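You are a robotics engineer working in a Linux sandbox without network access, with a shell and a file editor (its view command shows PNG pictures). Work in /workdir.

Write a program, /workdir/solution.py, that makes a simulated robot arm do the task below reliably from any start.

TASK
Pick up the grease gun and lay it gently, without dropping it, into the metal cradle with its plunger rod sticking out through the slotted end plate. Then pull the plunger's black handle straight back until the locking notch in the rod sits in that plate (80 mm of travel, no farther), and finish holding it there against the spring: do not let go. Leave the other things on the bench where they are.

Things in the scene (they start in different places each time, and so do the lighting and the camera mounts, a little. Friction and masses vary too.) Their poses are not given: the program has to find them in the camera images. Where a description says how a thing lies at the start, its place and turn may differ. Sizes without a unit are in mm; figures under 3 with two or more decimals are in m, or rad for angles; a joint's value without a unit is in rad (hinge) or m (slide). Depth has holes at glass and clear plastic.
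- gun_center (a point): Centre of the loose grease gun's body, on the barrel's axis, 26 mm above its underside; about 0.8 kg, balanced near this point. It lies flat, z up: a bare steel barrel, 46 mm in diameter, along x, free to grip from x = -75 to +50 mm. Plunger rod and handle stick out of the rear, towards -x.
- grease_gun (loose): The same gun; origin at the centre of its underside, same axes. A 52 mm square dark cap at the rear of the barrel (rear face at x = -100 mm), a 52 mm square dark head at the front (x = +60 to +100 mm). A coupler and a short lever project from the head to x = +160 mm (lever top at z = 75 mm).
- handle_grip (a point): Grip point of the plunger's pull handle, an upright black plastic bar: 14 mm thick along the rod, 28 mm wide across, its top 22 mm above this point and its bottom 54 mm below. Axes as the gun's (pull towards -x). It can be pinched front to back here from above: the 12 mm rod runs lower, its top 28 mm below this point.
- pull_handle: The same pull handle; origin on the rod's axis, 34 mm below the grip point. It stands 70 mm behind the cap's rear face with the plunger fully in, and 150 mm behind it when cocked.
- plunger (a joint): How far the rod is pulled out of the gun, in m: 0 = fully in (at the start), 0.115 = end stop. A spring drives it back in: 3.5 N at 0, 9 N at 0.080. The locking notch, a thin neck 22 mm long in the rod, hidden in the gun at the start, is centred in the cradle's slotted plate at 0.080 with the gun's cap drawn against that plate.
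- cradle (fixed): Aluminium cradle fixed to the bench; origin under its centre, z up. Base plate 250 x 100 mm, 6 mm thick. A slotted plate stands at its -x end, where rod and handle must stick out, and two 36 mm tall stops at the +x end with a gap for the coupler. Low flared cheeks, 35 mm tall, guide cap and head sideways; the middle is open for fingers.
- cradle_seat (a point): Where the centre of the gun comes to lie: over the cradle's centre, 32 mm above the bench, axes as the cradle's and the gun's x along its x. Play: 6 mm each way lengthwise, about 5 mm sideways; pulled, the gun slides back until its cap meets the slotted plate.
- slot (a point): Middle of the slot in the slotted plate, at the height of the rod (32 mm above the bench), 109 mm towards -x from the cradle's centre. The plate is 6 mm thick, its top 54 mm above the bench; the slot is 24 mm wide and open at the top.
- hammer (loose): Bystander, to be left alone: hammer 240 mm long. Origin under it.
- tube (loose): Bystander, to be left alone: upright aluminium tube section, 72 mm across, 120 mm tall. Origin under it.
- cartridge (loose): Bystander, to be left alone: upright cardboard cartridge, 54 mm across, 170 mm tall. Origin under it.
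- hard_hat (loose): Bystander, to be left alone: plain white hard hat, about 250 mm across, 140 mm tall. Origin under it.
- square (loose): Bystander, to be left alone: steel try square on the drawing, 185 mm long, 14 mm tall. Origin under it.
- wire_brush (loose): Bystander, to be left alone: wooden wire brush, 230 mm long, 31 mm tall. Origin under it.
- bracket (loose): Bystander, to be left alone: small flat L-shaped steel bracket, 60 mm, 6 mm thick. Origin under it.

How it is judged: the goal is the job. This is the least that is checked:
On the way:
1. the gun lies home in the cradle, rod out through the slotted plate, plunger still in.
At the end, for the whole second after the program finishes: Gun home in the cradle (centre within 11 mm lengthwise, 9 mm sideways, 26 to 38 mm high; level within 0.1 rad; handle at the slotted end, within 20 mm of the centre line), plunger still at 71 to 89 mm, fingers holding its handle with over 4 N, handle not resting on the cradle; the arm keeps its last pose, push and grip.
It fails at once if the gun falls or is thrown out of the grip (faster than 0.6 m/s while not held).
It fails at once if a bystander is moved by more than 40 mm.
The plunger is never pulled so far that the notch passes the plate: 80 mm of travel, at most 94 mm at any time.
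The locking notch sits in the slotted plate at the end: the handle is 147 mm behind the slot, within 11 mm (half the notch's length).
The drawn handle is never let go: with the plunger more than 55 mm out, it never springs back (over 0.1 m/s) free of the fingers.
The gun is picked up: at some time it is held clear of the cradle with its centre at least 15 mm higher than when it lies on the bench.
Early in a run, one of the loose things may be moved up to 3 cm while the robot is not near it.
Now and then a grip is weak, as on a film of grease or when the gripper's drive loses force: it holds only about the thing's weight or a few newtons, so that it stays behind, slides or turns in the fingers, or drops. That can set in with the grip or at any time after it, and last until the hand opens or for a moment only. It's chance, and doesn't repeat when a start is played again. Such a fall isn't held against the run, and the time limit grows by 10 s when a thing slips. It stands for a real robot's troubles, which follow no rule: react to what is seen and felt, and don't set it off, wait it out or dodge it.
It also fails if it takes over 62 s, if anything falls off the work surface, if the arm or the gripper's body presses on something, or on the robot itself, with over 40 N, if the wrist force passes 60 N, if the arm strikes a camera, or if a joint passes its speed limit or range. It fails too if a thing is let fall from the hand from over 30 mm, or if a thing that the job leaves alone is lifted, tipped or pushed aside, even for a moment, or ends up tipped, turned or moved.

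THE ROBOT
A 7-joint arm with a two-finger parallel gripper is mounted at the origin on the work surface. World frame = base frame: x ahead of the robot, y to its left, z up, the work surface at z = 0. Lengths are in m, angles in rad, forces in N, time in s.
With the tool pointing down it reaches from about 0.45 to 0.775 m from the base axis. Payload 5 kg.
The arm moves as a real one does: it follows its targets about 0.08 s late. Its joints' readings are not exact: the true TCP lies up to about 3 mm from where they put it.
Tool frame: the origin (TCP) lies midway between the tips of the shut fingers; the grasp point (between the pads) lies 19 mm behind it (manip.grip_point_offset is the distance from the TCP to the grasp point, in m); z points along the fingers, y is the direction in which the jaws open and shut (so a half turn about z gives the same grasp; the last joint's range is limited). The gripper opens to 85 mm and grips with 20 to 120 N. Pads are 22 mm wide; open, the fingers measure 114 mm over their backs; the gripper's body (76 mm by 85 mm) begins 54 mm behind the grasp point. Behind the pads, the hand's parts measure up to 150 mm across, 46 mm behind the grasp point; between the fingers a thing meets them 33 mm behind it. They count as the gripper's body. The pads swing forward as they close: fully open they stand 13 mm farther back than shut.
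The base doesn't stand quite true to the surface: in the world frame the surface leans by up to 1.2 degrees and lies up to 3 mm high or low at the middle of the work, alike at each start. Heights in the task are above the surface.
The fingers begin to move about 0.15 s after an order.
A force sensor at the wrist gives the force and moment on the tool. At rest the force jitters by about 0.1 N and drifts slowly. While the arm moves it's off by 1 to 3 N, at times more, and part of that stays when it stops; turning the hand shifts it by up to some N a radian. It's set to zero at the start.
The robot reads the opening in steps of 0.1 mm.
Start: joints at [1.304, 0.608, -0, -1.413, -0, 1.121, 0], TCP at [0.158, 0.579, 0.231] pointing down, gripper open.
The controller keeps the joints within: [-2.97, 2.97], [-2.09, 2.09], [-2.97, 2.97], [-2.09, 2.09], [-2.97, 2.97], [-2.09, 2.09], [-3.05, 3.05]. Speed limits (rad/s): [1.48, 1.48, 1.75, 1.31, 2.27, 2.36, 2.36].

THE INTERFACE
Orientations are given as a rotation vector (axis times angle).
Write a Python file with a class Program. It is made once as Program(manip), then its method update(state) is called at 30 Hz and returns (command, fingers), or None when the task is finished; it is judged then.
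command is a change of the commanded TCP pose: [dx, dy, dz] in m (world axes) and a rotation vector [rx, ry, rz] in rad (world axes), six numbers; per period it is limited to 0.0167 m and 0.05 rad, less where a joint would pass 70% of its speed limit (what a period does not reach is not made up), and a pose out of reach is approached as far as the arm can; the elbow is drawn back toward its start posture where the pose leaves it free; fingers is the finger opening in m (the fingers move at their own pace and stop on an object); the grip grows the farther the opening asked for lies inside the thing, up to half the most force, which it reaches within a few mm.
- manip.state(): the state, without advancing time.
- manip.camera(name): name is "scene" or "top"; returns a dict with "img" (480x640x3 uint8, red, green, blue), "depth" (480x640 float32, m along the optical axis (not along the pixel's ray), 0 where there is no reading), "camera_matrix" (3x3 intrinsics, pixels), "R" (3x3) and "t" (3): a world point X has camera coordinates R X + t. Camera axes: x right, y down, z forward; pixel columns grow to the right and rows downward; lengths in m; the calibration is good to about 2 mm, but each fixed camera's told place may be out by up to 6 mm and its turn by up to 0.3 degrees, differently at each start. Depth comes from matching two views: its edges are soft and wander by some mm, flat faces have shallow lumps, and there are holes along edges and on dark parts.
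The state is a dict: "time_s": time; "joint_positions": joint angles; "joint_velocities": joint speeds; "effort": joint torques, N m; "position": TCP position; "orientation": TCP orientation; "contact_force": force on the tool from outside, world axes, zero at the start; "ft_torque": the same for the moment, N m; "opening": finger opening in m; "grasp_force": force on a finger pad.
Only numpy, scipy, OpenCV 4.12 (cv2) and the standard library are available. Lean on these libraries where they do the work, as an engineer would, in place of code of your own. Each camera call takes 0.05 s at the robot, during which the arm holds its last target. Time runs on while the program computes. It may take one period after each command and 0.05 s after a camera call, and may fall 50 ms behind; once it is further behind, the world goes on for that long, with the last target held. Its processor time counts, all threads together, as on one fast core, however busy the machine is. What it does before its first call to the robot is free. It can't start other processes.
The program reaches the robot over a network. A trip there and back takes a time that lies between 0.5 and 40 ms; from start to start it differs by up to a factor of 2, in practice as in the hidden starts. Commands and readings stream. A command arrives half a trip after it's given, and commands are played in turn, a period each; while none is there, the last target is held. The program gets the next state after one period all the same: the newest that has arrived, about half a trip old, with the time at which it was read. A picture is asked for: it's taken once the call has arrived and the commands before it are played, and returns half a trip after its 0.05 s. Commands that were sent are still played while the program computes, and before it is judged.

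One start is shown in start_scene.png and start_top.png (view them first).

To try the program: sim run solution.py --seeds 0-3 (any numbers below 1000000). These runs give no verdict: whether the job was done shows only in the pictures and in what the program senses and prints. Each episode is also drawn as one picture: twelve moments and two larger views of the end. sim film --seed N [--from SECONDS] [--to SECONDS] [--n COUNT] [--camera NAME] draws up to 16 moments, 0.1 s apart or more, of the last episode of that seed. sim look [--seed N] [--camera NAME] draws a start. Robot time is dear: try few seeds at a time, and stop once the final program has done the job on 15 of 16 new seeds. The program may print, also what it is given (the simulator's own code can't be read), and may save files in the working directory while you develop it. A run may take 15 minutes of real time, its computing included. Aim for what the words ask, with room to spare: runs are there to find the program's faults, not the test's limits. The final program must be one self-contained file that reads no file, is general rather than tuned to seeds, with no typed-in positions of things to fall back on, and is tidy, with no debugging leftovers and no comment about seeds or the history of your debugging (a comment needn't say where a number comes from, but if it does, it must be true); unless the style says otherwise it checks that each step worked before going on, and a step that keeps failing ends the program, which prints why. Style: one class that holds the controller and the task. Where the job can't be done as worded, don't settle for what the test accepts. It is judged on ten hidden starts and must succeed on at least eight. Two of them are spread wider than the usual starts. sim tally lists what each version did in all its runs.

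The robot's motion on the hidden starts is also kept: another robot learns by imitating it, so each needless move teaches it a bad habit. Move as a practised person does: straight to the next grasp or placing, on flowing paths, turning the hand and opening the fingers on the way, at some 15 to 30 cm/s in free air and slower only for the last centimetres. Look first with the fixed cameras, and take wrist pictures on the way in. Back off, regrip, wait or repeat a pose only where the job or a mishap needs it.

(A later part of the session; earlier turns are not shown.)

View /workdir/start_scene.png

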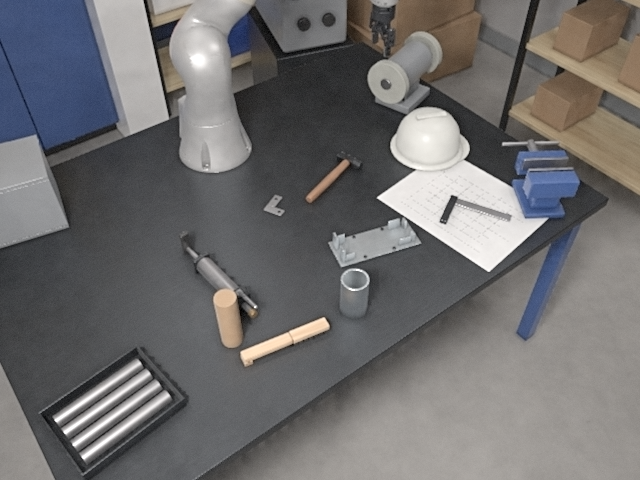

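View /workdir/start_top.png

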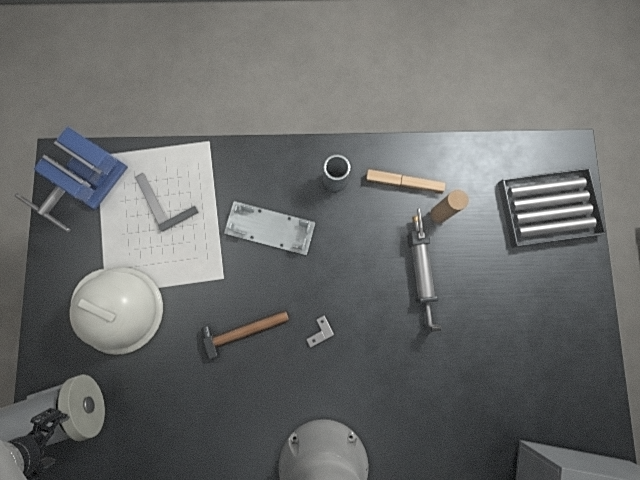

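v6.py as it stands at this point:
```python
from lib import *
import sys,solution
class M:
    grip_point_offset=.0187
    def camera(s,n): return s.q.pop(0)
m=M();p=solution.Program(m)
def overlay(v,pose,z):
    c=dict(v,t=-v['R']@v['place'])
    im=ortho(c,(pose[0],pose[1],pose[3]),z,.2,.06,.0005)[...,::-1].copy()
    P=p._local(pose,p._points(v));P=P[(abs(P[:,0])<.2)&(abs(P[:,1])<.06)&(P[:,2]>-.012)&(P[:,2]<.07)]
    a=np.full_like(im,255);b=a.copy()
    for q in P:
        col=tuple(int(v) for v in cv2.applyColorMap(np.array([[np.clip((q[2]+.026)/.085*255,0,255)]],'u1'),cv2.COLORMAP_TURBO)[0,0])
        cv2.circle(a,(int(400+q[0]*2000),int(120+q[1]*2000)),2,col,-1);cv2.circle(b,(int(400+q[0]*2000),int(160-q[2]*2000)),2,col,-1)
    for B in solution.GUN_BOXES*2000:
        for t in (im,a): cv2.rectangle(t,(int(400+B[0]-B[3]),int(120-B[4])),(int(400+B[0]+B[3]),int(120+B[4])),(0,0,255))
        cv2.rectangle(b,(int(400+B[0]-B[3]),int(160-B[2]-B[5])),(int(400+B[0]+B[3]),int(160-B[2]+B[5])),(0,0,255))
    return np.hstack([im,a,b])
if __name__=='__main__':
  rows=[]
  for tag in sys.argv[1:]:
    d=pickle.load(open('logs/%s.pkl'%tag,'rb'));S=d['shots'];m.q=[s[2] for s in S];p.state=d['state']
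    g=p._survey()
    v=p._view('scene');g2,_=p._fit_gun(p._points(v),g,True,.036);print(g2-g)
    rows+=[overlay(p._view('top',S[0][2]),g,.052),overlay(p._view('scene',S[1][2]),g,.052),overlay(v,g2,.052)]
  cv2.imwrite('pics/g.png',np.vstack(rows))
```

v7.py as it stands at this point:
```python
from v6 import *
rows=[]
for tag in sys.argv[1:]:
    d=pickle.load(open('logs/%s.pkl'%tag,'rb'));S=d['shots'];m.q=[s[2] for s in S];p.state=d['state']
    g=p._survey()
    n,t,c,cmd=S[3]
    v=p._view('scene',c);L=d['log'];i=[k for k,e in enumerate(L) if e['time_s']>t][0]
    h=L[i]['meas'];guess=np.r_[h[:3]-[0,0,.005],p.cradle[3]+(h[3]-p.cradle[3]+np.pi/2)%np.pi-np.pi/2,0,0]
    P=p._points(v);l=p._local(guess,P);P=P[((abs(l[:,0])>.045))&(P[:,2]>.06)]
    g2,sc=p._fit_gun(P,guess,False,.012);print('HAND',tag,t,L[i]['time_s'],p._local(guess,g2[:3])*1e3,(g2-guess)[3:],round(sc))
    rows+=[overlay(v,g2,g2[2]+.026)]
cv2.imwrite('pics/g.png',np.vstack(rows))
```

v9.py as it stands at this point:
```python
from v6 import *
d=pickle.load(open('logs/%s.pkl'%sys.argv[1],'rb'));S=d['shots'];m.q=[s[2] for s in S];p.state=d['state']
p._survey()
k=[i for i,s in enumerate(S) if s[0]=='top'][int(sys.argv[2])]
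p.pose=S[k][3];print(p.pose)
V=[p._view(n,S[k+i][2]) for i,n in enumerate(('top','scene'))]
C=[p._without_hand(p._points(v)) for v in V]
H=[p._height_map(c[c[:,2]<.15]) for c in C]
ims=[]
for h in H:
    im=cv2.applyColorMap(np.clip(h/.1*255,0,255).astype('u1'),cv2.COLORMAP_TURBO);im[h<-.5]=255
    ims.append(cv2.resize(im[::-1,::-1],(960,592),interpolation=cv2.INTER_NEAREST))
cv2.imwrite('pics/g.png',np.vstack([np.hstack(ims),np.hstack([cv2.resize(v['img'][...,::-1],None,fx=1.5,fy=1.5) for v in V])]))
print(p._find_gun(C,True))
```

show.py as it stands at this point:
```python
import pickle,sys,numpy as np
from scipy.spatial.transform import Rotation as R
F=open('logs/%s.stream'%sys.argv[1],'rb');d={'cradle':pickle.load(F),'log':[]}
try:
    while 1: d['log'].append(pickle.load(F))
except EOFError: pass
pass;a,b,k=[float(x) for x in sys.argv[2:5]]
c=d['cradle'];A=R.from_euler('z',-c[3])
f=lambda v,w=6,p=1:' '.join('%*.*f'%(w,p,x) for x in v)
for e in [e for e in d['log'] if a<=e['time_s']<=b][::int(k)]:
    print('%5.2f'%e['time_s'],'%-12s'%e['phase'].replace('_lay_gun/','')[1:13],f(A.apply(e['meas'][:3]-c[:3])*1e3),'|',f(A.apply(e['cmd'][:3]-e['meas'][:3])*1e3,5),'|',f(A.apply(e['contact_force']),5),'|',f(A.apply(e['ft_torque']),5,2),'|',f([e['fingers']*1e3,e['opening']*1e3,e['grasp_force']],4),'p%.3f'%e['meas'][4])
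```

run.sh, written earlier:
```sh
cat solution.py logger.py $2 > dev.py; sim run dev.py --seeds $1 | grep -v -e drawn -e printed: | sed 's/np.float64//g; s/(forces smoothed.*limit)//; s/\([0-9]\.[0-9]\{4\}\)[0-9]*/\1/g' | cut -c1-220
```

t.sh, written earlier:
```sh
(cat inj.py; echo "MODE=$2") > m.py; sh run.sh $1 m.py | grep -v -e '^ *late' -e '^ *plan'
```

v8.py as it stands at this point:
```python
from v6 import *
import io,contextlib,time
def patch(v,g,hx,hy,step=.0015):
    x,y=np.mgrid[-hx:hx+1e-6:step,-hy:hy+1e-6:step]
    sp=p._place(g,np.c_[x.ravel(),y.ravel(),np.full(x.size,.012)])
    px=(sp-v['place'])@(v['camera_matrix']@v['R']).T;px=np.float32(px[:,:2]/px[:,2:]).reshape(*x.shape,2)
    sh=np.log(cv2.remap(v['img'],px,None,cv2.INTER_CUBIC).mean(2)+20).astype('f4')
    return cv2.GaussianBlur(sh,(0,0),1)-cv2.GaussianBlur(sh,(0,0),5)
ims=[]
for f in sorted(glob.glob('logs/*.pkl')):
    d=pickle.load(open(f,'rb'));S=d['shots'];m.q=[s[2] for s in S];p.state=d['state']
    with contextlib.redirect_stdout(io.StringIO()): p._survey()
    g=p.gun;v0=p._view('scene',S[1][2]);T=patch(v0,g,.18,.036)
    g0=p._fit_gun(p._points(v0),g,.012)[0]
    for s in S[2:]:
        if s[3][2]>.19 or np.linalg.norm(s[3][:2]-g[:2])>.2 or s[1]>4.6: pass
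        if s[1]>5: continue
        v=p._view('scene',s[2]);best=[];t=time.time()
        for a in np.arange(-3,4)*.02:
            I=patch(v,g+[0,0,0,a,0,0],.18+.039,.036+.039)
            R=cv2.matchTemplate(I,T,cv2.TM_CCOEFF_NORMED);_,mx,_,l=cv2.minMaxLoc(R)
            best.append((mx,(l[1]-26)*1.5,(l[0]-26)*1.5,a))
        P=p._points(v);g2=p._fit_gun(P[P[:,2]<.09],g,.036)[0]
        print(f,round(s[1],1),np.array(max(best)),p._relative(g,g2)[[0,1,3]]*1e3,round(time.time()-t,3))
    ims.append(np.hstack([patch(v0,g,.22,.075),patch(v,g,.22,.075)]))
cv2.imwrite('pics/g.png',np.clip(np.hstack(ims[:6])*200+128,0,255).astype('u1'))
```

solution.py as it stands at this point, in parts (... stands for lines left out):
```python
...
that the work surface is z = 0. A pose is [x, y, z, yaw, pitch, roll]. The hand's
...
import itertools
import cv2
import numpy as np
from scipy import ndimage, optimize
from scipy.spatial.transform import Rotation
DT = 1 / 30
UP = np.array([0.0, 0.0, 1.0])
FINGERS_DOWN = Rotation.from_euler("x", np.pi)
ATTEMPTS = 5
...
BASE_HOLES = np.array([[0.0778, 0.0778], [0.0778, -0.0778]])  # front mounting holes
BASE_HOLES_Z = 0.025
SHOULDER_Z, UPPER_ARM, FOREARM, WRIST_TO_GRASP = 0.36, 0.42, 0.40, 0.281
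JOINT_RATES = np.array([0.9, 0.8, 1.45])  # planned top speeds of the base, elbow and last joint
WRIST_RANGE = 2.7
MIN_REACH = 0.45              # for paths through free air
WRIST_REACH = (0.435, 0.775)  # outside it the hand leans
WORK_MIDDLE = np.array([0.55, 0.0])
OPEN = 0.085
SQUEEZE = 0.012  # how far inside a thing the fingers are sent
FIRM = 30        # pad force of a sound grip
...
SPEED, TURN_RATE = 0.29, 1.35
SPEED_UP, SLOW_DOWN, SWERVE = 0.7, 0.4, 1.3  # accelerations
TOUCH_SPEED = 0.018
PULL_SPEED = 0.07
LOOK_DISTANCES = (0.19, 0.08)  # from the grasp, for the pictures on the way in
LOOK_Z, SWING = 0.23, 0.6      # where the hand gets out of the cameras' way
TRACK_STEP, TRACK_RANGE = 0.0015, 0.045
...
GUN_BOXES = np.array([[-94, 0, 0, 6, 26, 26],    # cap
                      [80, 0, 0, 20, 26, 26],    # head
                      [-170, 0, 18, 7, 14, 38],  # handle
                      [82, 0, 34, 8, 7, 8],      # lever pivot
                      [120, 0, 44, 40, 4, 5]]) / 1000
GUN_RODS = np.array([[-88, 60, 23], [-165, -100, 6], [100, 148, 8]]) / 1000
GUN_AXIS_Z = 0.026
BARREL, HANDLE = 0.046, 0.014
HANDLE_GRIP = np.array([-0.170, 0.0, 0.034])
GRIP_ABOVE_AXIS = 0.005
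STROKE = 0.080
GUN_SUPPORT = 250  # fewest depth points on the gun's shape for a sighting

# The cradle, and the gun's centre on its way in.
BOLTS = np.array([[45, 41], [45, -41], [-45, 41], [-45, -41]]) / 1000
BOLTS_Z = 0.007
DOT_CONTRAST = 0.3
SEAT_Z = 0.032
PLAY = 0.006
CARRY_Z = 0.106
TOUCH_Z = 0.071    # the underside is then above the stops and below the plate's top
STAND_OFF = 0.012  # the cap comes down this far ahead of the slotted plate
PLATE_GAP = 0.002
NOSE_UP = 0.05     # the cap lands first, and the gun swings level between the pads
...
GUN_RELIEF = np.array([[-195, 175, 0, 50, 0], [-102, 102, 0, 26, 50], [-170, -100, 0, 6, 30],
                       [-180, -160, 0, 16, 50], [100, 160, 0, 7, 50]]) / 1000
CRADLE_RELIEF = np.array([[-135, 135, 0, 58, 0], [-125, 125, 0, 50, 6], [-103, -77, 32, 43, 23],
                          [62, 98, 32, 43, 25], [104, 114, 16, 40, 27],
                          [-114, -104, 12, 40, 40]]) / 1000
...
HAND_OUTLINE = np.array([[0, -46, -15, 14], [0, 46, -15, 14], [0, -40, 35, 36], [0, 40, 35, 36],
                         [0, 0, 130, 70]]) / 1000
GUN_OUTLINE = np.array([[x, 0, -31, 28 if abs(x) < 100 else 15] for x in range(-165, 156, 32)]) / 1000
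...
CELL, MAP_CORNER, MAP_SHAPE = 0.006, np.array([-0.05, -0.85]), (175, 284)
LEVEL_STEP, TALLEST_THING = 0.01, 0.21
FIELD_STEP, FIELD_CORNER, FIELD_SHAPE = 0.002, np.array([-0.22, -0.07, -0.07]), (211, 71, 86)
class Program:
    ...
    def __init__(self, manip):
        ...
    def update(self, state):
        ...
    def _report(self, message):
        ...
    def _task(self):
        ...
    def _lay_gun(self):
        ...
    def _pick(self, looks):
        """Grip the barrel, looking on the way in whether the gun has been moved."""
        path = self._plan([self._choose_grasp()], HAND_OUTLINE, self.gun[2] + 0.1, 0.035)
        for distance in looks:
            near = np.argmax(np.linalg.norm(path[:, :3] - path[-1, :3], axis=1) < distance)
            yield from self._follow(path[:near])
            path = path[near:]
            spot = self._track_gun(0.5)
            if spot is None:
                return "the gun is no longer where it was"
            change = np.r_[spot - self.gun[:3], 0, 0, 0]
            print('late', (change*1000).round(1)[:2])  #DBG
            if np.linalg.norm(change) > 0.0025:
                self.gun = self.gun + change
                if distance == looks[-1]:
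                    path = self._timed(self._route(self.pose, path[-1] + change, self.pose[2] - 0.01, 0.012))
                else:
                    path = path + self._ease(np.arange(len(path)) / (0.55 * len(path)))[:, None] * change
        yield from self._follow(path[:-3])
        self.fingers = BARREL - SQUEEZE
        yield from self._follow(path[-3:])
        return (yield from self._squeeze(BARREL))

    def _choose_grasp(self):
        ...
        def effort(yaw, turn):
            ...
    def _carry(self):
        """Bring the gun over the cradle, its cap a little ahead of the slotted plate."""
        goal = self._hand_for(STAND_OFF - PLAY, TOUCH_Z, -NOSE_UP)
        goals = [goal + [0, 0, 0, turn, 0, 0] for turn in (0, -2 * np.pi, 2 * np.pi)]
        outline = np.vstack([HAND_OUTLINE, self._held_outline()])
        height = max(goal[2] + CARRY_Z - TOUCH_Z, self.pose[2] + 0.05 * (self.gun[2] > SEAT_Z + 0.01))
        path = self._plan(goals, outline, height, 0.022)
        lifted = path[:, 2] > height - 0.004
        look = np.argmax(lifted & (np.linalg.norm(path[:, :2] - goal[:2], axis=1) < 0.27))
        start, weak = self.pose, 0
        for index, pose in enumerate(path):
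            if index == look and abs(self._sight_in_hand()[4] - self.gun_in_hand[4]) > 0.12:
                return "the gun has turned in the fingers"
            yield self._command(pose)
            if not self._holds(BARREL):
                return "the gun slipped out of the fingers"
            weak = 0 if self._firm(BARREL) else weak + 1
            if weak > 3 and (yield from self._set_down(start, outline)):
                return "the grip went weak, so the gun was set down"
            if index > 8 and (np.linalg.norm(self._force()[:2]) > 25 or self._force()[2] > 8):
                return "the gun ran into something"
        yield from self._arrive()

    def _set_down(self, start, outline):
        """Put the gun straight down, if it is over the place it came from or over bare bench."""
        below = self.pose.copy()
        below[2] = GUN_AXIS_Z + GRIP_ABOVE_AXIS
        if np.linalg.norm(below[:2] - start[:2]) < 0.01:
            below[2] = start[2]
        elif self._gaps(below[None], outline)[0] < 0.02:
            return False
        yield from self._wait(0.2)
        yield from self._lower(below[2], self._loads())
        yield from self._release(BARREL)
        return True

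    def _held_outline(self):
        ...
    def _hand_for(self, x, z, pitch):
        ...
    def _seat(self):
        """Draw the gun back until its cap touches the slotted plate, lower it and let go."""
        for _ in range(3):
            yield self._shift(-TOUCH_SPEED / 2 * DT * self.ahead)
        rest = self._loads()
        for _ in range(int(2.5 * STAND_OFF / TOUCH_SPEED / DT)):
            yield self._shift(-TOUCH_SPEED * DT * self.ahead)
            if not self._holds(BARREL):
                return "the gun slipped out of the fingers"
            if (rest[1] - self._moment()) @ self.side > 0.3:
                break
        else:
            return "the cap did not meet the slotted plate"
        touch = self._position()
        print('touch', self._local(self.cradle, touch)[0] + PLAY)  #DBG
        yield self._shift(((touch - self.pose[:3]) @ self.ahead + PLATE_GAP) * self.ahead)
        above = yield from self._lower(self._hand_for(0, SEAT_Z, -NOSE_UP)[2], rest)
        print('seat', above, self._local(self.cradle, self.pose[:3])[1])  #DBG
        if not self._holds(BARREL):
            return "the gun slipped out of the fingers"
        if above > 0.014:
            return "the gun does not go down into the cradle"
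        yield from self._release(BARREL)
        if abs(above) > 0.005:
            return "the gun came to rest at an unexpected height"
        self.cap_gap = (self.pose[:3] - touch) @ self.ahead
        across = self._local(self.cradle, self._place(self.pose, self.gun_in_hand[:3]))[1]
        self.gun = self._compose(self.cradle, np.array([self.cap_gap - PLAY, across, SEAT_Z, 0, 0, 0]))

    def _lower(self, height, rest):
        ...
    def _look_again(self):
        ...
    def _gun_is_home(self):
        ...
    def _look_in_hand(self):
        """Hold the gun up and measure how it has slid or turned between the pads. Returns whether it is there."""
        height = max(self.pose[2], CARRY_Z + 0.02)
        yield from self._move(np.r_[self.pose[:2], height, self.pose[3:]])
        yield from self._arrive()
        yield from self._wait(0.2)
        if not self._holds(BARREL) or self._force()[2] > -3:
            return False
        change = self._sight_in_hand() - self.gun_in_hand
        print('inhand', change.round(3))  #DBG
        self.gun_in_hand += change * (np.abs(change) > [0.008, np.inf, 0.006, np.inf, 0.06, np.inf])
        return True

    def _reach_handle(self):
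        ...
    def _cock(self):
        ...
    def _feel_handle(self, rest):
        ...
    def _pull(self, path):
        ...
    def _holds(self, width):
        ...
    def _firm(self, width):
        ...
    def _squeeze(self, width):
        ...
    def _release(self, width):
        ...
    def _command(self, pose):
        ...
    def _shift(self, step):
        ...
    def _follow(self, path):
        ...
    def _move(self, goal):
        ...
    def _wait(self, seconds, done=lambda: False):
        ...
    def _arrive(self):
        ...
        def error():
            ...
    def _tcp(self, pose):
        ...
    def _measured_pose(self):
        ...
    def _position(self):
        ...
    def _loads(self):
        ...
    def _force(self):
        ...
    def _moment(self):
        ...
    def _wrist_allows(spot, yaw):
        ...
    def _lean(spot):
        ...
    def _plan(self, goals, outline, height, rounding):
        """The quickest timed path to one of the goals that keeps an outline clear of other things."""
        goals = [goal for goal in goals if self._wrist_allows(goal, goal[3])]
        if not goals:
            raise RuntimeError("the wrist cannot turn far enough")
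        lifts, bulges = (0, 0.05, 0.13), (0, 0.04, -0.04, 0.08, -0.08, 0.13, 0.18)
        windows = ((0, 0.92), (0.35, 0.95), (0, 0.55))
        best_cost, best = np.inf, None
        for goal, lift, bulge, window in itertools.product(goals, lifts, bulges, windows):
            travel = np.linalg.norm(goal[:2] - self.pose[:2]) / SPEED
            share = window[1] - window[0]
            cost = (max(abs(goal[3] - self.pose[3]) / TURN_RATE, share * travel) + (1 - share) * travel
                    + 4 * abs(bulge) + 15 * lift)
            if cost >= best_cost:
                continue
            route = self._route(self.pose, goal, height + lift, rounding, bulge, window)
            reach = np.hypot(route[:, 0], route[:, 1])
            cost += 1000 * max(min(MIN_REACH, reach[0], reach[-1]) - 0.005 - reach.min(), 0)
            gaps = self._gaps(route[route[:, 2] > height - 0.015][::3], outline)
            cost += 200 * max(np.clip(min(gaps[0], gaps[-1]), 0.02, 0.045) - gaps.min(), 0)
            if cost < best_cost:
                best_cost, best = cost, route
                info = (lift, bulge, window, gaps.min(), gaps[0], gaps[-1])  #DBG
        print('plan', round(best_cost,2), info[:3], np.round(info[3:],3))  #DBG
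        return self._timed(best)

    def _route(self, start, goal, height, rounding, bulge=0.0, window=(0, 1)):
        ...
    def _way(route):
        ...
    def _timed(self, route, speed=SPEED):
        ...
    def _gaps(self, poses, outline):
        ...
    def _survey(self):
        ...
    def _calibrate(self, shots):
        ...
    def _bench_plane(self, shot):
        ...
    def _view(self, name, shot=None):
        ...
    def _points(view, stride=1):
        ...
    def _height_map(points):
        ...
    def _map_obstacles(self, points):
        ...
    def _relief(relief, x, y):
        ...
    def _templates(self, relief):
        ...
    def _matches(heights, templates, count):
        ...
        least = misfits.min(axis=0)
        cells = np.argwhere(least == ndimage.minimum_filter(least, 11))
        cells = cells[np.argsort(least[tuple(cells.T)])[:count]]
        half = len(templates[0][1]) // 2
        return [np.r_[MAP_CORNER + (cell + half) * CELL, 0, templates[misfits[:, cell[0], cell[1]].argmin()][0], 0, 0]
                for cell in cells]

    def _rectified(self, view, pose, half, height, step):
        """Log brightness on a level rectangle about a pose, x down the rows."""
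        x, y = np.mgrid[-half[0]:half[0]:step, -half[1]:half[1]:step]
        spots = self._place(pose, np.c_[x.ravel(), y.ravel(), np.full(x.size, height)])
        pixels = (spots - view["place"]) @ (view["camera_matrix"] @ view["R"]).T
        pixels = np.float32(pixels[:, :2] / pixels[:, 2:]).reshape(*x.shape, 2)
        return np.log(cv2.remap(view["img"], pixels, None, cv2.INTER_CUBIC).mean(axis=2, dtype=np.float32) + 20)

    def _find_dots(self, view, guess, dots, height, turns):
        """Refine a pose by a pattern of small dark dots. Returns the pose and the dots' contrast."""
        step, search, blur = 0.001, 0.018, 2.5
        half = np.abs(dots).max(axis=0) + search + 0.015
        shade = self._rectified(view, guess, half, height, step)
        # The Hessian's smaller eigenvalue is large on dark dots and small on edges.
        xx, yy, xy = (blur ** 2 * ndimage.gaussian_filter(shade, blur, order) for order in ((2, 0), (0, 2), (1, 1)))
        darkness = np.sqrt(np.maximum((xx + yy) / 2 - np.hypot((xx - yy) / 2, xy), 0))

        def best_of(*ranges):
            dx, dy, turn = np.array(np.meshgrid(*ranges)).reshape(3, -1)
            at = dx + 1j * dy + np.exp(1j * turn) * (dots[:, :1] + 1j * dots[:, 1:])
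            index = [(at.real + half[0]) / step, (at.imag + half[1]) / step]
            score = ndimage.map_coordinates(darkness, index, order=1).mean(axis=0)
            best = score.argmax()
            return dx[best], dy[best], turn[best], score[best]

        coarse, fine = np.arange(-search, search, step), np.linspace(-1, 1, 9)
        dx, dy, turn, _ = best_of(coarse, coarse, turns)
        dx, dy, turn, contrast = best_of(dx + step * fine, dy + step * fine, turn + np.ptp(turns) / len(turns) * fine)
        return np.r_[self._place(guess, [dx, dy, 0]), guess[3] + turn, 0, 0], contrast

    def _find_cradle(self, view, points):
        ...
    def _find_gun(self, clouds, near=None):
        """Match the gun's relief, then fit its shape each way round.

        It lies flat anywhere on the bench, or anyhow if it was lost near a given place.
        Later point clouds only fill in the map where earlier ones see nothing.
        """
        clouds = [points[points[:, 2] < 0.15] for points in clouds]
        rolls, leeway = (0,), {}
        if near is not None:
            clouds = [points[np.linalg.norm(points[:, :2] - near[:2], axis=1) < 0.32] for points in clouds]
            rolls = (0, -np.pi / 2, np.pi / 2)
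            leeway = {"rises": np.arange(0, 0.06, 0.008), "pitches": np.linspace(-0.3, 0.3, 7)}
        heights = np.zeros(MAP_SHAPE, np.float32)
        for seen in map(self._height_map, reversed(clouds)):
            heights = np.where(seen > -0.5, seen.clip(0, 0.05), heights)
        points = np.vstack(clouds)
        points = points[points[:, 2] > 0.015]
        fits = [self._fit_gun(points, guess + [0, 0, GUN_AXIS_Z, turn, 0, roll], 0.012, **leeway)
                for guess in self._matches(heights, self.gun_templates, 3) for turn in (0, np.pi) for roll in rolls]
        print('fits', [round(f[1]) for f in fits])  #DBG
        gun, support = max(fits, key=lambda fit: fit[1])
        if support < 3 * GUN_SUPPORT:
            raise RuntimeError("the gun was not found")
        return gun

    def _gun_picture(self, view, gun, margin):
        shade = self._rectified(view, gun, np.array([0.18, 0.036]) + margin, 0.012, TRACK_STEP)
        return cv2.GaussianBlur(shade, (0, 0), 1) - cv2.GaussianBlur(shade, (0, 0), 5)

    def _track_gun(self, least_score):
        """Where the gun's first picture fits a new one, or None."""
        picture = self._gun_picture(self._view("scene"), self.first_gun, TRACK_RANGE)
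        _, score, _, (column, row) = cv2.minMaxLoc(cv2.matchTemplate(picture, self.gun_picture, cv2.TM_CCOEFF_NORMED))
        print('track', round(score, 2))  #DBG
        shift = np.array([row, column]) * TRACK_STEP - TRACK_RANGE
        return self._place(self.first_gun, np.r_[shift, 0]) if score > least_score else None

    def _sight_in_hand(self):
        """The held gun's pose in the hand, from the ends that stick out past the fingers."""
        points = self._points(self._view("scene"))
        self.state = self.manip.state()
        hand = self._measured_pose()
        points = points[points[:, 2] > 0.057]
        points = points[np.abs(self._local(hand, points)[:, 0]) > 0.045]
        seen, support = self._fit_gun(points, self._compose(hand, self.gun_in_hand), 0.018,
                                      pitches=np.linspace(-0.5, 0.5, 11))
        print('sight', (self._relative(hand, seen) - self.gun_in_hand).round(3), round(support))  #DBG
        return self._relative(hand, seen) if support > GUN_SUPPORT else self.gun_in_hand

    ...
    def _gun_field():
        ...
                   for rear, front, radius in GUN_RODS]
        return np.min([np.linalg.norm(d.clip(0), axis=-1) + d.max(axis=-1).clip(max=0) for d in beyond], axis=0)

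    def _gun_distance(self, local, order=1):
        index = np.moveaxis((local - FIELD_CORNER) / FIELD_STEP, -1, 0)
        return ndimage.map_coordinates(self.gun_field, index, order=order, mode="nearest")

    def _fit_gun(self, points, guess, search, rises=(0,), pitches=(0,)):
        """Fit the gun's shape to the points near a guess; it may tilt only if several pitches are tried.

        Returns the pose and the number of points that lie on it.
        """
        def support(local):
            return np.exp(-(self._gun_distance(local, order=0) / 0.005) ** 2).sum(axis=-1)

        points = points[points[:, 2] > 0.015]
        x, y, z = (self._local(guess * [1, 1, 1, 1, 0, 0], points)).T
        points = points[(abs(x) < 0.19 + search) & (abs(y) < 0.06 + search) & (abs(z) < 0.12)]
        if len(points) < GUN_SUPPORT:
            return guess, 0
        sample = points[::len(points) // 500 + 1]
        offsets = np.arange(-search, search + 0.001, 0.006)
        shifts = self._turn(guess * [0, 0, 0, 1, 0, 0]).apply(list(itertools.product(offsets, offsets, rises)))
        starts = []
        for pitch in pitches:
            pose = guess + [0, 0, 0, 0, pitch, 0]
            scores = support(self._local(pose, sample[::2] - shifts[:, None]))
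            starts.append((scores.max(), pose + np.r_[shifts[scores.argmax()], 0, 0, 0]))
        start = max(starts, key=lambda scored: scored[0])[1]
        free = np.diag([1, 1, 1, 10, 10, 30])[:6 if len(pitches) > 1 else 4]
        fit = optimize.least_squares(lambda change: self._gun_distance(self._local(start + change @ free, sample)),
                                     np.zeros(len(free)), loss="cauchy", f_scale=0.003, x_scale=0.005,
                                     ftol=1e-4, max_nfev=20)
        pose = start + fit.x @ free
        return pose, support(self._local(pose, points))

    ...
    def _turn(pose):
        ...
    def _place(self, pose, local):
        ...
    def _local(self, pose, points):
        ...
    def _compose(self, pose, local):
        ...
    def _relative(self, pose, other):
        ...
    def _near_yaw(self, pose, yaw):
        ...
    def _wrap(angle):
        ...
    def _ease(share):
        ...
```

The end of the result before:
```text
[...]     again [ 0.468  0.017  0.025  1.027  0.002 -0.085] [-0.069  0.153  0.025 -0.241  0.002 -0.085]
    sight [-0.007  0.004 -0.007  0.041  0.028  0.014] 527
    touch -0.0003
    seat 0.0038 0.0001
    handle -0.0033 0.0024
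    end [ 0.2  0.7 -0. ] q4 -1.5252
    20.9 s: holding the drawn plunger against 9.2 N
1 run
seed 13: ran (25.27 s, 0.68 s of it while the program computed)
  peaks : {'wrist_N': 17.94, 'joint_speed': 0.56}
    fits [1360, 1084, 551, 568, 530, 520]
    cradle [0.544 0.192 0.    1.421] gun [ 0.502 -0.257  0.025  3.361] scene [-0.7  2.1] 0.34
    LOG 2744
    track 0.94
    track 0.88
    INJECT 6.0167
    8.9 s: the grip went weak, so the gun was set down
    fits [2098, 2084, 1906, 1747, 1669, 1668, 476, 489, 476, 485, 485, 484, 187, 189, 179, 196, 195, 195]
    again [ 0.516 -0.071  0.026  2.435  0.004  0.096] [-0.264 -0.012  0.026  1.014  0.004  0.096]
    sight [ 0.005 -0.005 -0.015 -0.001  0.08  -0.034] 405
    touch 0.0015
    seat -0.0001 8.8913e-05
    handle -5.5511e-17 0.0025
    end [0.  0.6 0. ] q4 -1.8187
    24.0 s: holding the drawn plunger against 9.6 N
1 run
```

```bash
cd /workdir; python3 - <<'E'
s=open('solution.py').read()
def rep(a,b):
    global s
    assert s.count(a)==1,a
    s=s.replace(a,b)
def between(a,b,new):
    global s
    i=s.index(a);j=s.index(b,i);s=s[:i]+new+s[j:]
rep("HAND_OUTLINE, self.gun[2] + 0.1, 0.035)","HAND_OUTLINE, min(self.gun[2] + 0.1, self.pose[2]), 0.035)")
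rep("route[route[:, 2] > height - 0.015][::3]","route[route[:, 2] > min(height, route[:, 2].max()) - 0.015][::3]")
between("        lifted = path","        start, weak",'''        level = np.flatnonzero(path[:, 2] > height - 0.003)[4:]
        look = next((index for index in level if np.linalg.norm(path[index, :2] - goal[:2]) < 0.27), None)
''')
rep('''leeway = {"rises": np.arange(0, 0.06, 0.008), "pitches": np.linspace(-0.3, 0.3, 7)}''','''leeway = {"free": range(6), "rises": np.arange(0, 0.06, 0.008), "pitches": np.linspace(-0.3, 0.3, 7)}''')
rep("""0.018,
                                      pitches=np.linspace(-0.5, 0.5, 11))""","""0.018,
                                      free=(0, 1, 3, 4), pitches=np.linspace(-0.5, 0.5, 11))""")
rep("search, rises=(0,)","search, free=(0, 1, 2, 3), rises=(0,)")
rep("near a guess; it may tilt only if several pitches are tried.","near a guess, varying the `free` entries of its pose.")
between("        free = np.diag","        return pose, support",'''        axes = np.diag([1, 1, 1, 10, 10, 30])[list(free)]
        fit = optimize.least_squares(lambda change: self._gun_distance(self._local(start + change @ axes, sample)),
                                     np.zeros(len(axes)), loss="cauchy", f_scale=0.003, x_scale=0.005,
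                                     ftol=1e-4, max_nfev=20)
        pose = start + fit.x @ axes
''')
rep("        self.gun_in_hand += change * (np.abs(change) > [0.008, np.inf, 0.006, np.inf, 0.06, np.inf])\n","""        self.gun_in_hand[0] += change[0] if abs(change[0]) > 0.008 else 0
        self.gun_in_hand[4] += change[4] if abs(change[4]) > 0.07 else 0
""")
rep("self._track_gun(0.5)","self._track_gun(0.45)")
open('solution.py','w').write(s)
E
cat > v7.py <<'E'
from v6 import *
import io,contextlib,time
for f in sorted(glob.glob('logs/*.pkl')):
    d=pickle.load(open(f,'rb'));S=d['shots'];m.q=[s[2] for s in S];p.state=d['state'];L=d['log']
    with contextlib.redirect_stdout(io.StringIO()): p._survey()
    for n,t,c,cmd in S[2:]:
        nx=[e for e in L if e['time_s']>t]
        if 'carry' not in nx[0]['phase'] or nx[0]['opening']>.045: continue
        m.q=[c];m.state=lambda:nx[0]
        g=[e for e in L if 'seat' in e['phase']]
        if not g: continue
        flip=np.pi*(np.cos(g[-1]['cmd'][3]-p.cradle[3])<0)
        p.gun_in_hand=np.array([0,0,-.005,flip,0,0]);print(f,end=' ');t=time.time();p._sight_in_hand()
E
python3 v7.py
```

```bash
cd /workdir; sh t.sh 12 "('carry', lambda s: True, .048, .35, True)"
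sh t.sh 17 "('carry', lambda s: dist(s)<.075, .048, .25, True)"
(cat inj.py; cat <<'E'
MODE=('carry', lambda s: s.pose[2]>.09, .0456, .22, True)
_cg=_Base._choose_grasp
def cg(s):
    h=_cg(s)
    if not s.done:
        h[:3]=s._place(h,[.022,0,0]); s.gun_in_hand[0]-=.022
    return h
Program._choose_grasp=cg
E
) > m.py; sh run.sh 16 m.py | grep -v -e '^ *late' -e '^ *plan'
```

```text
logs/0648.pkl sight [ 0.01  -0.008  0.    -6.233 -0.034  0.   ] 458
logs/0812.pkl sight [-0.012 -0.003  0.    -0.045  0.003 -0.001] 612
logs/0885.pkl sight [-0.006 -0.013 -0.    -6.181 -0.022  0.003] 470
logs/1691.pkl sight [-0.01  -0.009  0.    -0.031 -0.011 -0.001] 614
logs/2744.pkl sight [ 0.002  0.006 -0.    -0.066 -0.095 -0.   ] 351
logs/2932.pkl sight [ 0.01  -0.008  0.    -6.242  0.003  0.001] 508
logs/4142.pkl sight [-0.014  0.012  0.     0.018 -0.022  0.   ] 605
logs/4859.pkl sight [-0.011  0.006  0.    -0.017 -0.019 -0.   ] 488
logs/5926.pkl sight [ 0.013 -0.009  0.    -0.018 -0.033 -0.   ] 445
logs/6147.pkl sight [-0.009 -0.006 -0.    -6.184  0.004  0.002] 595
logs/6552.pkl sight [ 0.008 -0.014 -0.    -0.051  0.026 -0.001] 302
logs/7062.pkl sight [-0.004  0.005  0.    -0.053  0.017 -0.   ] 514
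logs/7110.pkl sight [-0.008  0.009  0.    -0.042 -0.052 -0.   ] 435
logs/7137.pkl sight [ 0.005 -0.    -0.    -0.004  0.096 -0.   ] 474
logs/7137.pkl sight [-0.007  0.006  0.     0.03   0.101  0.   ] 433
logs/7435.pkl sight [-0.013 -0.006  0.    -0.031 -0.028 -0.   ] 500
Traceback (most recent call last):
  File "/workdir/v7.py", line 8, in <module>
    if 'carry' not in nx[0]['phase'] or nx[0]['opening']>.045: continue
                      ~~^^^
IndexError: list index out of range
```

```text
seed 12: ran (20.39 s, 0.53 s of it while the program computed)
  peaks : {'wrist_N': 19.21, 'joint_speed': 0.42}
    fits [1265, 1007, 542, 543, 552, 524]
    cradle [0.563 0.29  0.    1.361] gun [ 0.506 -0.283  0.026  1.026] scene [8.7 2.2] 0.41
    LOG 8996
    track 0.91
    track 0.9
    INJECT 5.3417
    6.4 s: the grip went weak, so the gun was set down
    track 0.89
    sight [-0.011  0.004  0.001 -0.008 -0.011 -0.   ] 610
    touch 0.0003
    seat -0.0008 0.0001
    handle 0.0 0.0025
    end [0.3 0.6 0.1] q4 -1.8112
    19.1 s: holding the drawn plunger against 9.6 N
1 run
seed 17: ran (12.12 s, 0.76 s of it while the program computed)
  peaks : {'wrist_N': 20.59, 'joint_speed': 0.43}
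    fits [1314, 1053, 514, 536, 541, 536]
    cradle [0.649 0.113 0.    1.485] gun [ 0.435 -0.288  0.025  1.533] scene [0.1 1. ] 0.33
    LOG 4142
    track 0.93
    track 0.85
    sight [-0.012  0.009  0.     0.032 -0.011  0.001] 621
    INJECT 7.2333
    7.7 s: the gun slipped out of the fingers
    fits [1774, 1811, 1772, 2079, 2142, 2341, 1319, 1027, 1195, 1183, 1254, 1096, 560, 559, 559, 540, 540, 542]
    again [0.649 0.084 0.053 7.746 0.215 1.639] [-0.029 -0.002  0.053 -0.022  0.215  1.639]
    10.2 s: stopping: the gun lies on its side
1 run
seed 16: ran (24.43 s, 0.49 s of it while the program computed)
  peaks : {'wrist_N': 23.99, 'joint_speed': 0.54}
    fits [1357, 1084, 520, 550, 472, 561]
    cradle [0.58  0.206 0.    1.466] gun [ 0.394 -0.249  0.025  3.003] scene [4.4 3.6] 0.41
    LOG 5926
    track 0.94
    track 0.59
    INJECT 5.4
    7.3 s: the grip went weak, so the gun was set down
    track 0.17
    fits [2109, 1874, 1941, 1676, 1685, 1640, 0, 0, 0, 0, 0, 0, 0, 0, 0, 0, 0, 0]
    again [ 4.200e-01 -1.990e-01  2.500e-02  2.747e+00  1.000e-03 -7.800e-02] [-4.19e-01  1.16e-01  2.50e-02  1.28e+00  1.00e-03 -7.80e-02]
    sight [ 0.004 -0.006  0.    -0.025 -0.023 -0.   ] 431
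    touch 0.0010
    seat -0.0007 5.2264e-05
    handle -0.0013 0.0024
    end [0.2 0.7 0.1] q4 -1.6673
    23.1 s: holding the drawn plunger against 9.6 N
1 run
```

```bash
cd /workdir; python3 v9.py 4142 1 2>&1 | tail -2; ls -t pics | head -4; python3 show.py 5926 5.3 7.4 2 | cut -c1-125
```

```bash
cd /workdir; python3 - <<'E'
import pickle,cv2,numpy as np
S=pickle.load(open('logs/4142.pkl','rb'))['shots']
a=S[-2][2]['img'][150:290,200:400,::-1];b=S[-1][2]['img'][160:300,270:470,::-1]
cv2.imwrite('pics/g.png',cv2.resize(np.hstack([a,b]),None,fx=4,fy=4,interpolation=cv2.INTER_CUBIC))
E
```

View /workdir/pics/g.png

```text
       ^^^^^^^^^^^^^^^
AttributeError: 'Program' object has no attribute '_without_hand'
film_40_16.png
film_39_17.png
film_38_12.png
film_37_13.png
 5.30 carry        -490.5  120.4   45.4 |  -0.1  -0.4  20.8 |   1.1   2.6 -12.0 | -0.10 -0.02 -0.07 | 34.0 44.1 62.3 p0.001
 5.37 carry        -490.5  120.4   56.5 |   0.8  -0.5  26.1 |   0.8   3.3 -11.8 | -0.14 -0.01 -0.06 | 34.0 44.1 62.3 p0.001
 5.43 carry        -490.2  120.3   70.7 |   4.3  -1.4  26.6 |   0.8   3.6 -11.0 | -0.04  0.04 -0.05 | 34.0 44.1 60.0 p0.001
 5.50 carry        -488.4  119.6   86.6 |   9.7  -2.6  18.3 |  -1.3   3.3  -6.8 | -0.01  0.14 -0.05 | 34.0 44.1 60.0 p0.001
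 5.57 carry        -483.9  118.2   98.6 |  18.2  -4.5  10.3 |  -0.8   3.1  -4.0 |  0.02  0.23 -0.06 | 34.0 44.7 60.0 p0.001
 5.63 carry        -475.1  116.0  105.5 |  26.2  -6.5   4.3 |  -3.7   4.0  -5.7 |  0.16  0.38 -0.01 | 34.0 45.6 60.0 p0.001
 5.70 carry        -460.9  112.4  108.7 |  28.8  -7.2   1.2 |   0.0   1.9  -7.2 |  0.07  0.12 -0.06 | 34.0 45.6  8.6 p0.003
 5.77 carry/_set_d -444.3  108.3  109.6 |  20.6  -5.2   0.3 |   0.8   3.9  -7.3 |  0.04 -0.03 -0.08 | 34.0 45.6  8.3 p0.005
 5.83 carry/_set_d -429.2  104.5  109.7 |   5.5  -1.3   0.2 |  10.9   0.5 -11.4 | -0.94 -0.65  0.05 | 34.0 44.0 65.6 p0.007
 5.90 carry/_set_d -424.0  103.3  109.7 |   0.3  -0.2   0.2 |   5.1   2.2  -8.4 |  0.25 -0.44 -0.14 | 34.0 44.0 65.5 p0.008
 5.97 carry/_set_d -423.5  103.2  109.7 |  -0.2  -0.1  -1.4 |   2.2   2.2  -9.8 | -0.36  0.05 -0.09 | 34.0 44.0 65.6 p0.008
 6.03 carry/_set_d -423.6  103.2  109.3 |  -0.1  -0.1  -3.8 |   2.1   2.4  -7.1 |  0.09 -0.07 -0.08 | 34.0 44.0 65.5 p0.008
 6.10 carry/_set_d -423.6  103.2  107.2 |  -0.1  -0.1  -4.9 |   2.0   2.2  -9.3 | -0.20  0.02 -0.08 | 34.0 44.0 65.7 p0.008
 6.17 carry/_set_d -423.7  103.3  104.4 |  -0.1  -0.1  -5.4 |   1.8   2.9  -8.6 |  0.00 -0.03 -0.07 | 34.0 44.0 65.5 p0.008
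 6.23 carry/_set_d -423.6  103.3  101.2 |  -0.1  -0.2  -5.4 |   1.6   2.5  -9.2 | -0.12  0.01 -0.08 | 34.0 44.0 65.6 p0.008
 6.30 carry/_set_d -423.6  103.3   97.9 |  -0.1  -0.2  -5.5 |   1.8   3.0  -8.8 | -0.04 -0.01 -0.07 | 34.0 44.0 65.5 p0.008
 6.37 carry/_set_d -423.6  103.3   94.6 |  -0.1  -0.2  -5.5 |   1.6   2.0  -8.7 | -0.09 -0.00 -0.07 | 34.0 44.0 65.6 p0.008
 6.43 carry/_set_d -423.7  103.3   91.4 |  -0.1  -0.2  -5.5 |   1.2   1.7  -8.9 | -0.06 -0.01 -0.09 | 34.0 44.0 65.6 p0.008
 6.50 carry/_set_d -423.6  103.3   88.1 |  -0.1  -0.2  -5.5 |   1.6   1.2  -9.3 | -0.11 -0.02 -0.08 | 34.0 44.0 65.6 p0.008
 6.57 carry/_set_d -423.6  103.3   84.8 |  -0.1  -0.2  -5.5 |   2.1   3.2  -8.9 | -0.06 -0.03 -0.10 | 34.0 44.0 65.6 p0.008
 6.63 carry/_set_d -423.7  103.3   81.6 |  -0.1  -0.2  -5.5 |   1.8   2.6  -9.9 | -0.09 -0.01 -0.08 | 34.0 44.0 65.6 p0.008
 6.70 carry/_set_d -423.7  103.3   78.3 |  -0.1  -0.2  -5.5 |   1.7   2.5  -9.3 | -0.09 -0.02 -0.07 | 34.0 44.0 65.6 p0.008
 6.77 carry/_set_d -423.7  103.3   75.1 |  -0.1  -0.2  -5.5 |   1.0   2.0  -9.4 | -0.08  0.01 -0.07 | 34.0 44.0 65.6 p0.008
 6.83 carry/_set_d -423.6  103.3   71.8 |  -0.1  -0.2  -5.5 |   1.4   2.2  -8.9 | -0.07 -0.01 -0.09 | 34.0 44.0 65.6 p0.008
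 6.90 carry/_set_d -423.7  103.3   68.5 |  -0.1  -0.1  -4.8 |   1.3   1.6  -6.9 | -0.00 -0.07 -0.09 | 34.0 44.0 65.7 p0.008
 6.97 carry/_set_d -423.7  103.2   65.5 |  -0.1  -0.1  -2.1 |   1.2   0.8  -2.8 |  0.24 -0.23 -0.11 | 34.0 44.0 66.0 p0.008
 7.03 carry/_set_d -423.6  103.3   63.9 |  -0.1  -0.1  -0.7 |   1.5   0.7  -1.1 |  0.37 -0.32 -0.10 | 34.0 44.0 66.2 p0.008
 7.10 carry/_set_d -423.7  103.2   63.4 |  -0.0  -0.1   0.2 |   1.3   0.3   0.1 |  0.36 -0.36 -0.12 | 66.0 44.0 66.3 p0.008
 7.17 carry/_set_d -423.7  103.2   63.4 |  -0.0  -0.1   0.1 |   1.5   1.2   0.0 |  0.56 -0.40 -0.10 | 66.0 44.0 66.3 p0.008
 7.23 carry/_set_d -423.7  103.2   63.5 |  -0.1  -0.1   0.0 |   1.4   1.6  -0.2 |  0.58 -0.39 -0.09 | 66.0 44.0 66.3 p0.008
 7.30 carry/_set_d -423.7  103.2   63.5 |  -0.0  -0.1   0.0 |   1.4   2.1  -0.0 |  0.08 -0.06 -0.08 | 66.0 48.7  0.0 p0.008
 7.37 look_again/_ -423.7  103.1   63.5 |  -0.0  -0.0   0.0 |   1.6   2.2  -0.2 |  0.10 -0.06 -0.07 | 85.0 58.3  0.0 p0.008
```

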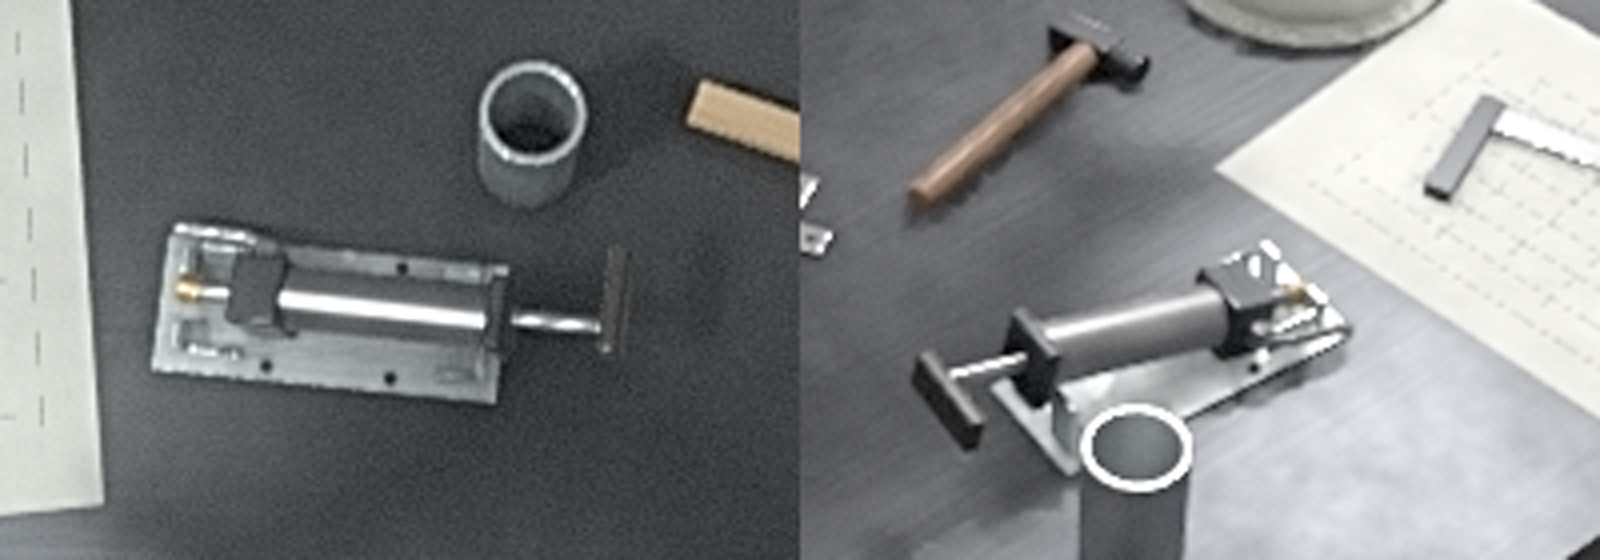

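```bash
cd /workdir; python3 - <<'E'
s=open('solution.py').read()
def rep(a,b):
    global s
    assert s.count(a)==1,a
    s=s.replace(a,b)
def between(a,b,new):
    global s
    i=s.index(a);j=s.index(b,i);s=s[:i]+new+s[j:]
rep("free=(0, 1, 3, 4)","free=range(5)")
rep("self.gun_in_hand[4]) > 0.12:","self.gun_in_hand[4]) > 0.17:")
rep('"the grip went weak, so the gun was set down"','"the grip on the barrel went weak"')
rep('''        """Put the gun straight down, if it is over the place it came from or over bare bench."""''','''        """Put the gun straight down where it came from or on bare bench. Returns whether there was room."""''')
rep("""        yield from self._lower(below[2], self._loads())
        yield from self._release(BARREL)
""","""        if not self._firm(BARREL) and (yield from self._lower(below[2], self._loads())) < MOST_SLIDE:
            yield from self._release(BARREL)
""")
rep("if above > 0.014:","if above > MOST_SLIDE:")
rep("STROKE = 0.080\n","MOST_SLIDE = 0.014  # of the barrel down the pads before it falls out\nSTROKE = 0.080\n")
between("    def _rectified","    def _find_dots",'''    def _rectified(self, view, pose, half, height, step):
        """Log brightness on a level rectangle about a pose, x down the rows, and where tall things hide it."""
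        x, y = np.mgrid[-half[0]:half[0]:step, -half[1]:half[1]:step]
        spots = self._place(pose, np.c_[x.ravel(), y.ravel(), np.full(x.size, height)])
        rays = np.float32((spots - view["place"]) @ (view["camera_matrix"] @ view["R"]).T).reshape(*x.shape, 3)
        pixels = rays[..., :2] / rays[..., 2:]
        shade = np.log(cv2.remap(view["img"], pixels, None, cv2.INTER_CUBIC).mean(axis=2, dtype=np.float32) + 20)
        return shade, cv2.remap(view["depth"], pixels, None, cv2.INTER_NEAREST) < rays[..., 2] - 0.07

''')
rep("        shade = self._rectified(view, guess","        shade, _ = self._rectified(view, guess")
between("        shade = self._rectified(view, gun","    def _track_gun",'''        shade, hidden = self._rectified(view, gun, np.array([0.18, 0.036]) + margin, 0.012, TRACK_STEP)
        detail = cv2.GaussianBlur(shade, (0, 0), 1) - cv2.GaussianBlur(shade, (0, 0), 5)
        return detail * (cv2.blur(np.float32(hidden), (9, 9)) < 0.2)

''')
open('solution.py','w').write(s)
E
sed -i "s/        if 'carry' not in nx/        if not nx: continue\n        if n=='scene' and 'pick' in nx[0]['phase'] and t<5:\n            m.q=[c];r=p._track_gun(0);print('    ',((r-p.first_gun[:3])*1e3)[:2])\n        if 'carry' not in nx/" v7.py; python3 v7.py | tr '\n' ' ' | sed 's/\(sight[^]]*] [0-9]*\)/\1\n/g' | sed 's/  */ /g'
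```

```text
logs/0648.pkl sight [ 0.01 -0.008 -0.001 -6.232 -0.034 0. ] 457
 track 0.9 [0. 0.] track 0.9 [0. 0.] logs/0812.pkl sight [-0.012 -0.004 -0.003 -0.045 -0. -0.001] 628
 track 0.9 [ 3.4422 29.9525] track 0.9 [ 3.4422 29.9525] logs/0885.pkl sight [-0.006 -0.012 0.002 -6.188 -0.036 0.002] 471
 track 0.85 [23.3143 -2.3327] track 0.9 [23.3143 -2.3327] logs/1691.pkl sight [-0.011 -0.01 -0.002 -0.029 -0.007 -0.001] 621
 track 0.85 [ -6.1558 -27.5019] track 0.81 [ -6.1558 -27.5019] logs/2744.pkl sight [ 0.005 -0.006 -0.017 -6.28 0.075 0. ] 406
 track 0.81 [19.1202 11.4747] track 0.75 [19.1202 11.4747] logs/2932.pkl sight [ 0.01 -0.008 0.002 -6.24 -0.007 0.001] 514
 track 0.85 [0. 0.] track 0.82 [ 0.878 -16.5448] logs/4859.pkl sight [-0.011 0.006 -0.003 -0.018 0.005 -0. ] 485
 track 0.85 [ -6.9392 -17.2075] track 0.7 [ -6.9392 -17.2075] logs/5926.pkl sight [ 0.006 -0.01 0.003 -0.014 -0.054 -0. ] 449
 track 0.83 [20.3823 -5.2736] track 0.81 [20.3823 -5.2736] logs/6147.pkl sight [-0.009 -0.006 -0.001 -6.184 0.003 0.002] 594
 track 0.86 [ 7.0252 -20.6796] track 0.68 [ 6.1711 -19.4465] logs/6552.pkl sight [ 0.008 -0.015 -0.001 -0.05 0.014 -0.001] 306
 logs/7062.pkl sight [-0.004 0.005 -0.002 -0.048 0.015 -0. ] 519
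 logs/7110.pkl sight [-0.008 0.008 -0.005 -0.049 0.011 -0. ] 429
 track 0.83 [-8.2819 25.5227] track 0.74 [-8.2819 25.5227] logs/7137.pkl sight [ 0.005 0.001 -0.01 -0.016 0.011 -0. ] 501
 logs/7137.pkl sight [-0.008 0.005 -0.01 0.03 0.024 0. ] 527
 logs/7435.pkl sight [-0.013 -0.006 0.003 -0.027 -0.03 -0. ] 521
 track 0.84 [-13.3376 9.8289] track 0.81 [-13.3376 9.8289] logs/8996.pkl sight [-0.017 0.003 -0.001 -0.027 -0.011 -0.001] 597
 logs/9247.pkl sight [-0.006 0.001 -0.003 -0.092 0.006 -0. ] 638
 track 0.82 [0. 0.] track 0.84 [0. 0.] logs/9598.pkl sight [ 0.007 -0.017 -0.002 -6.159 0.014 0.003] 361
```

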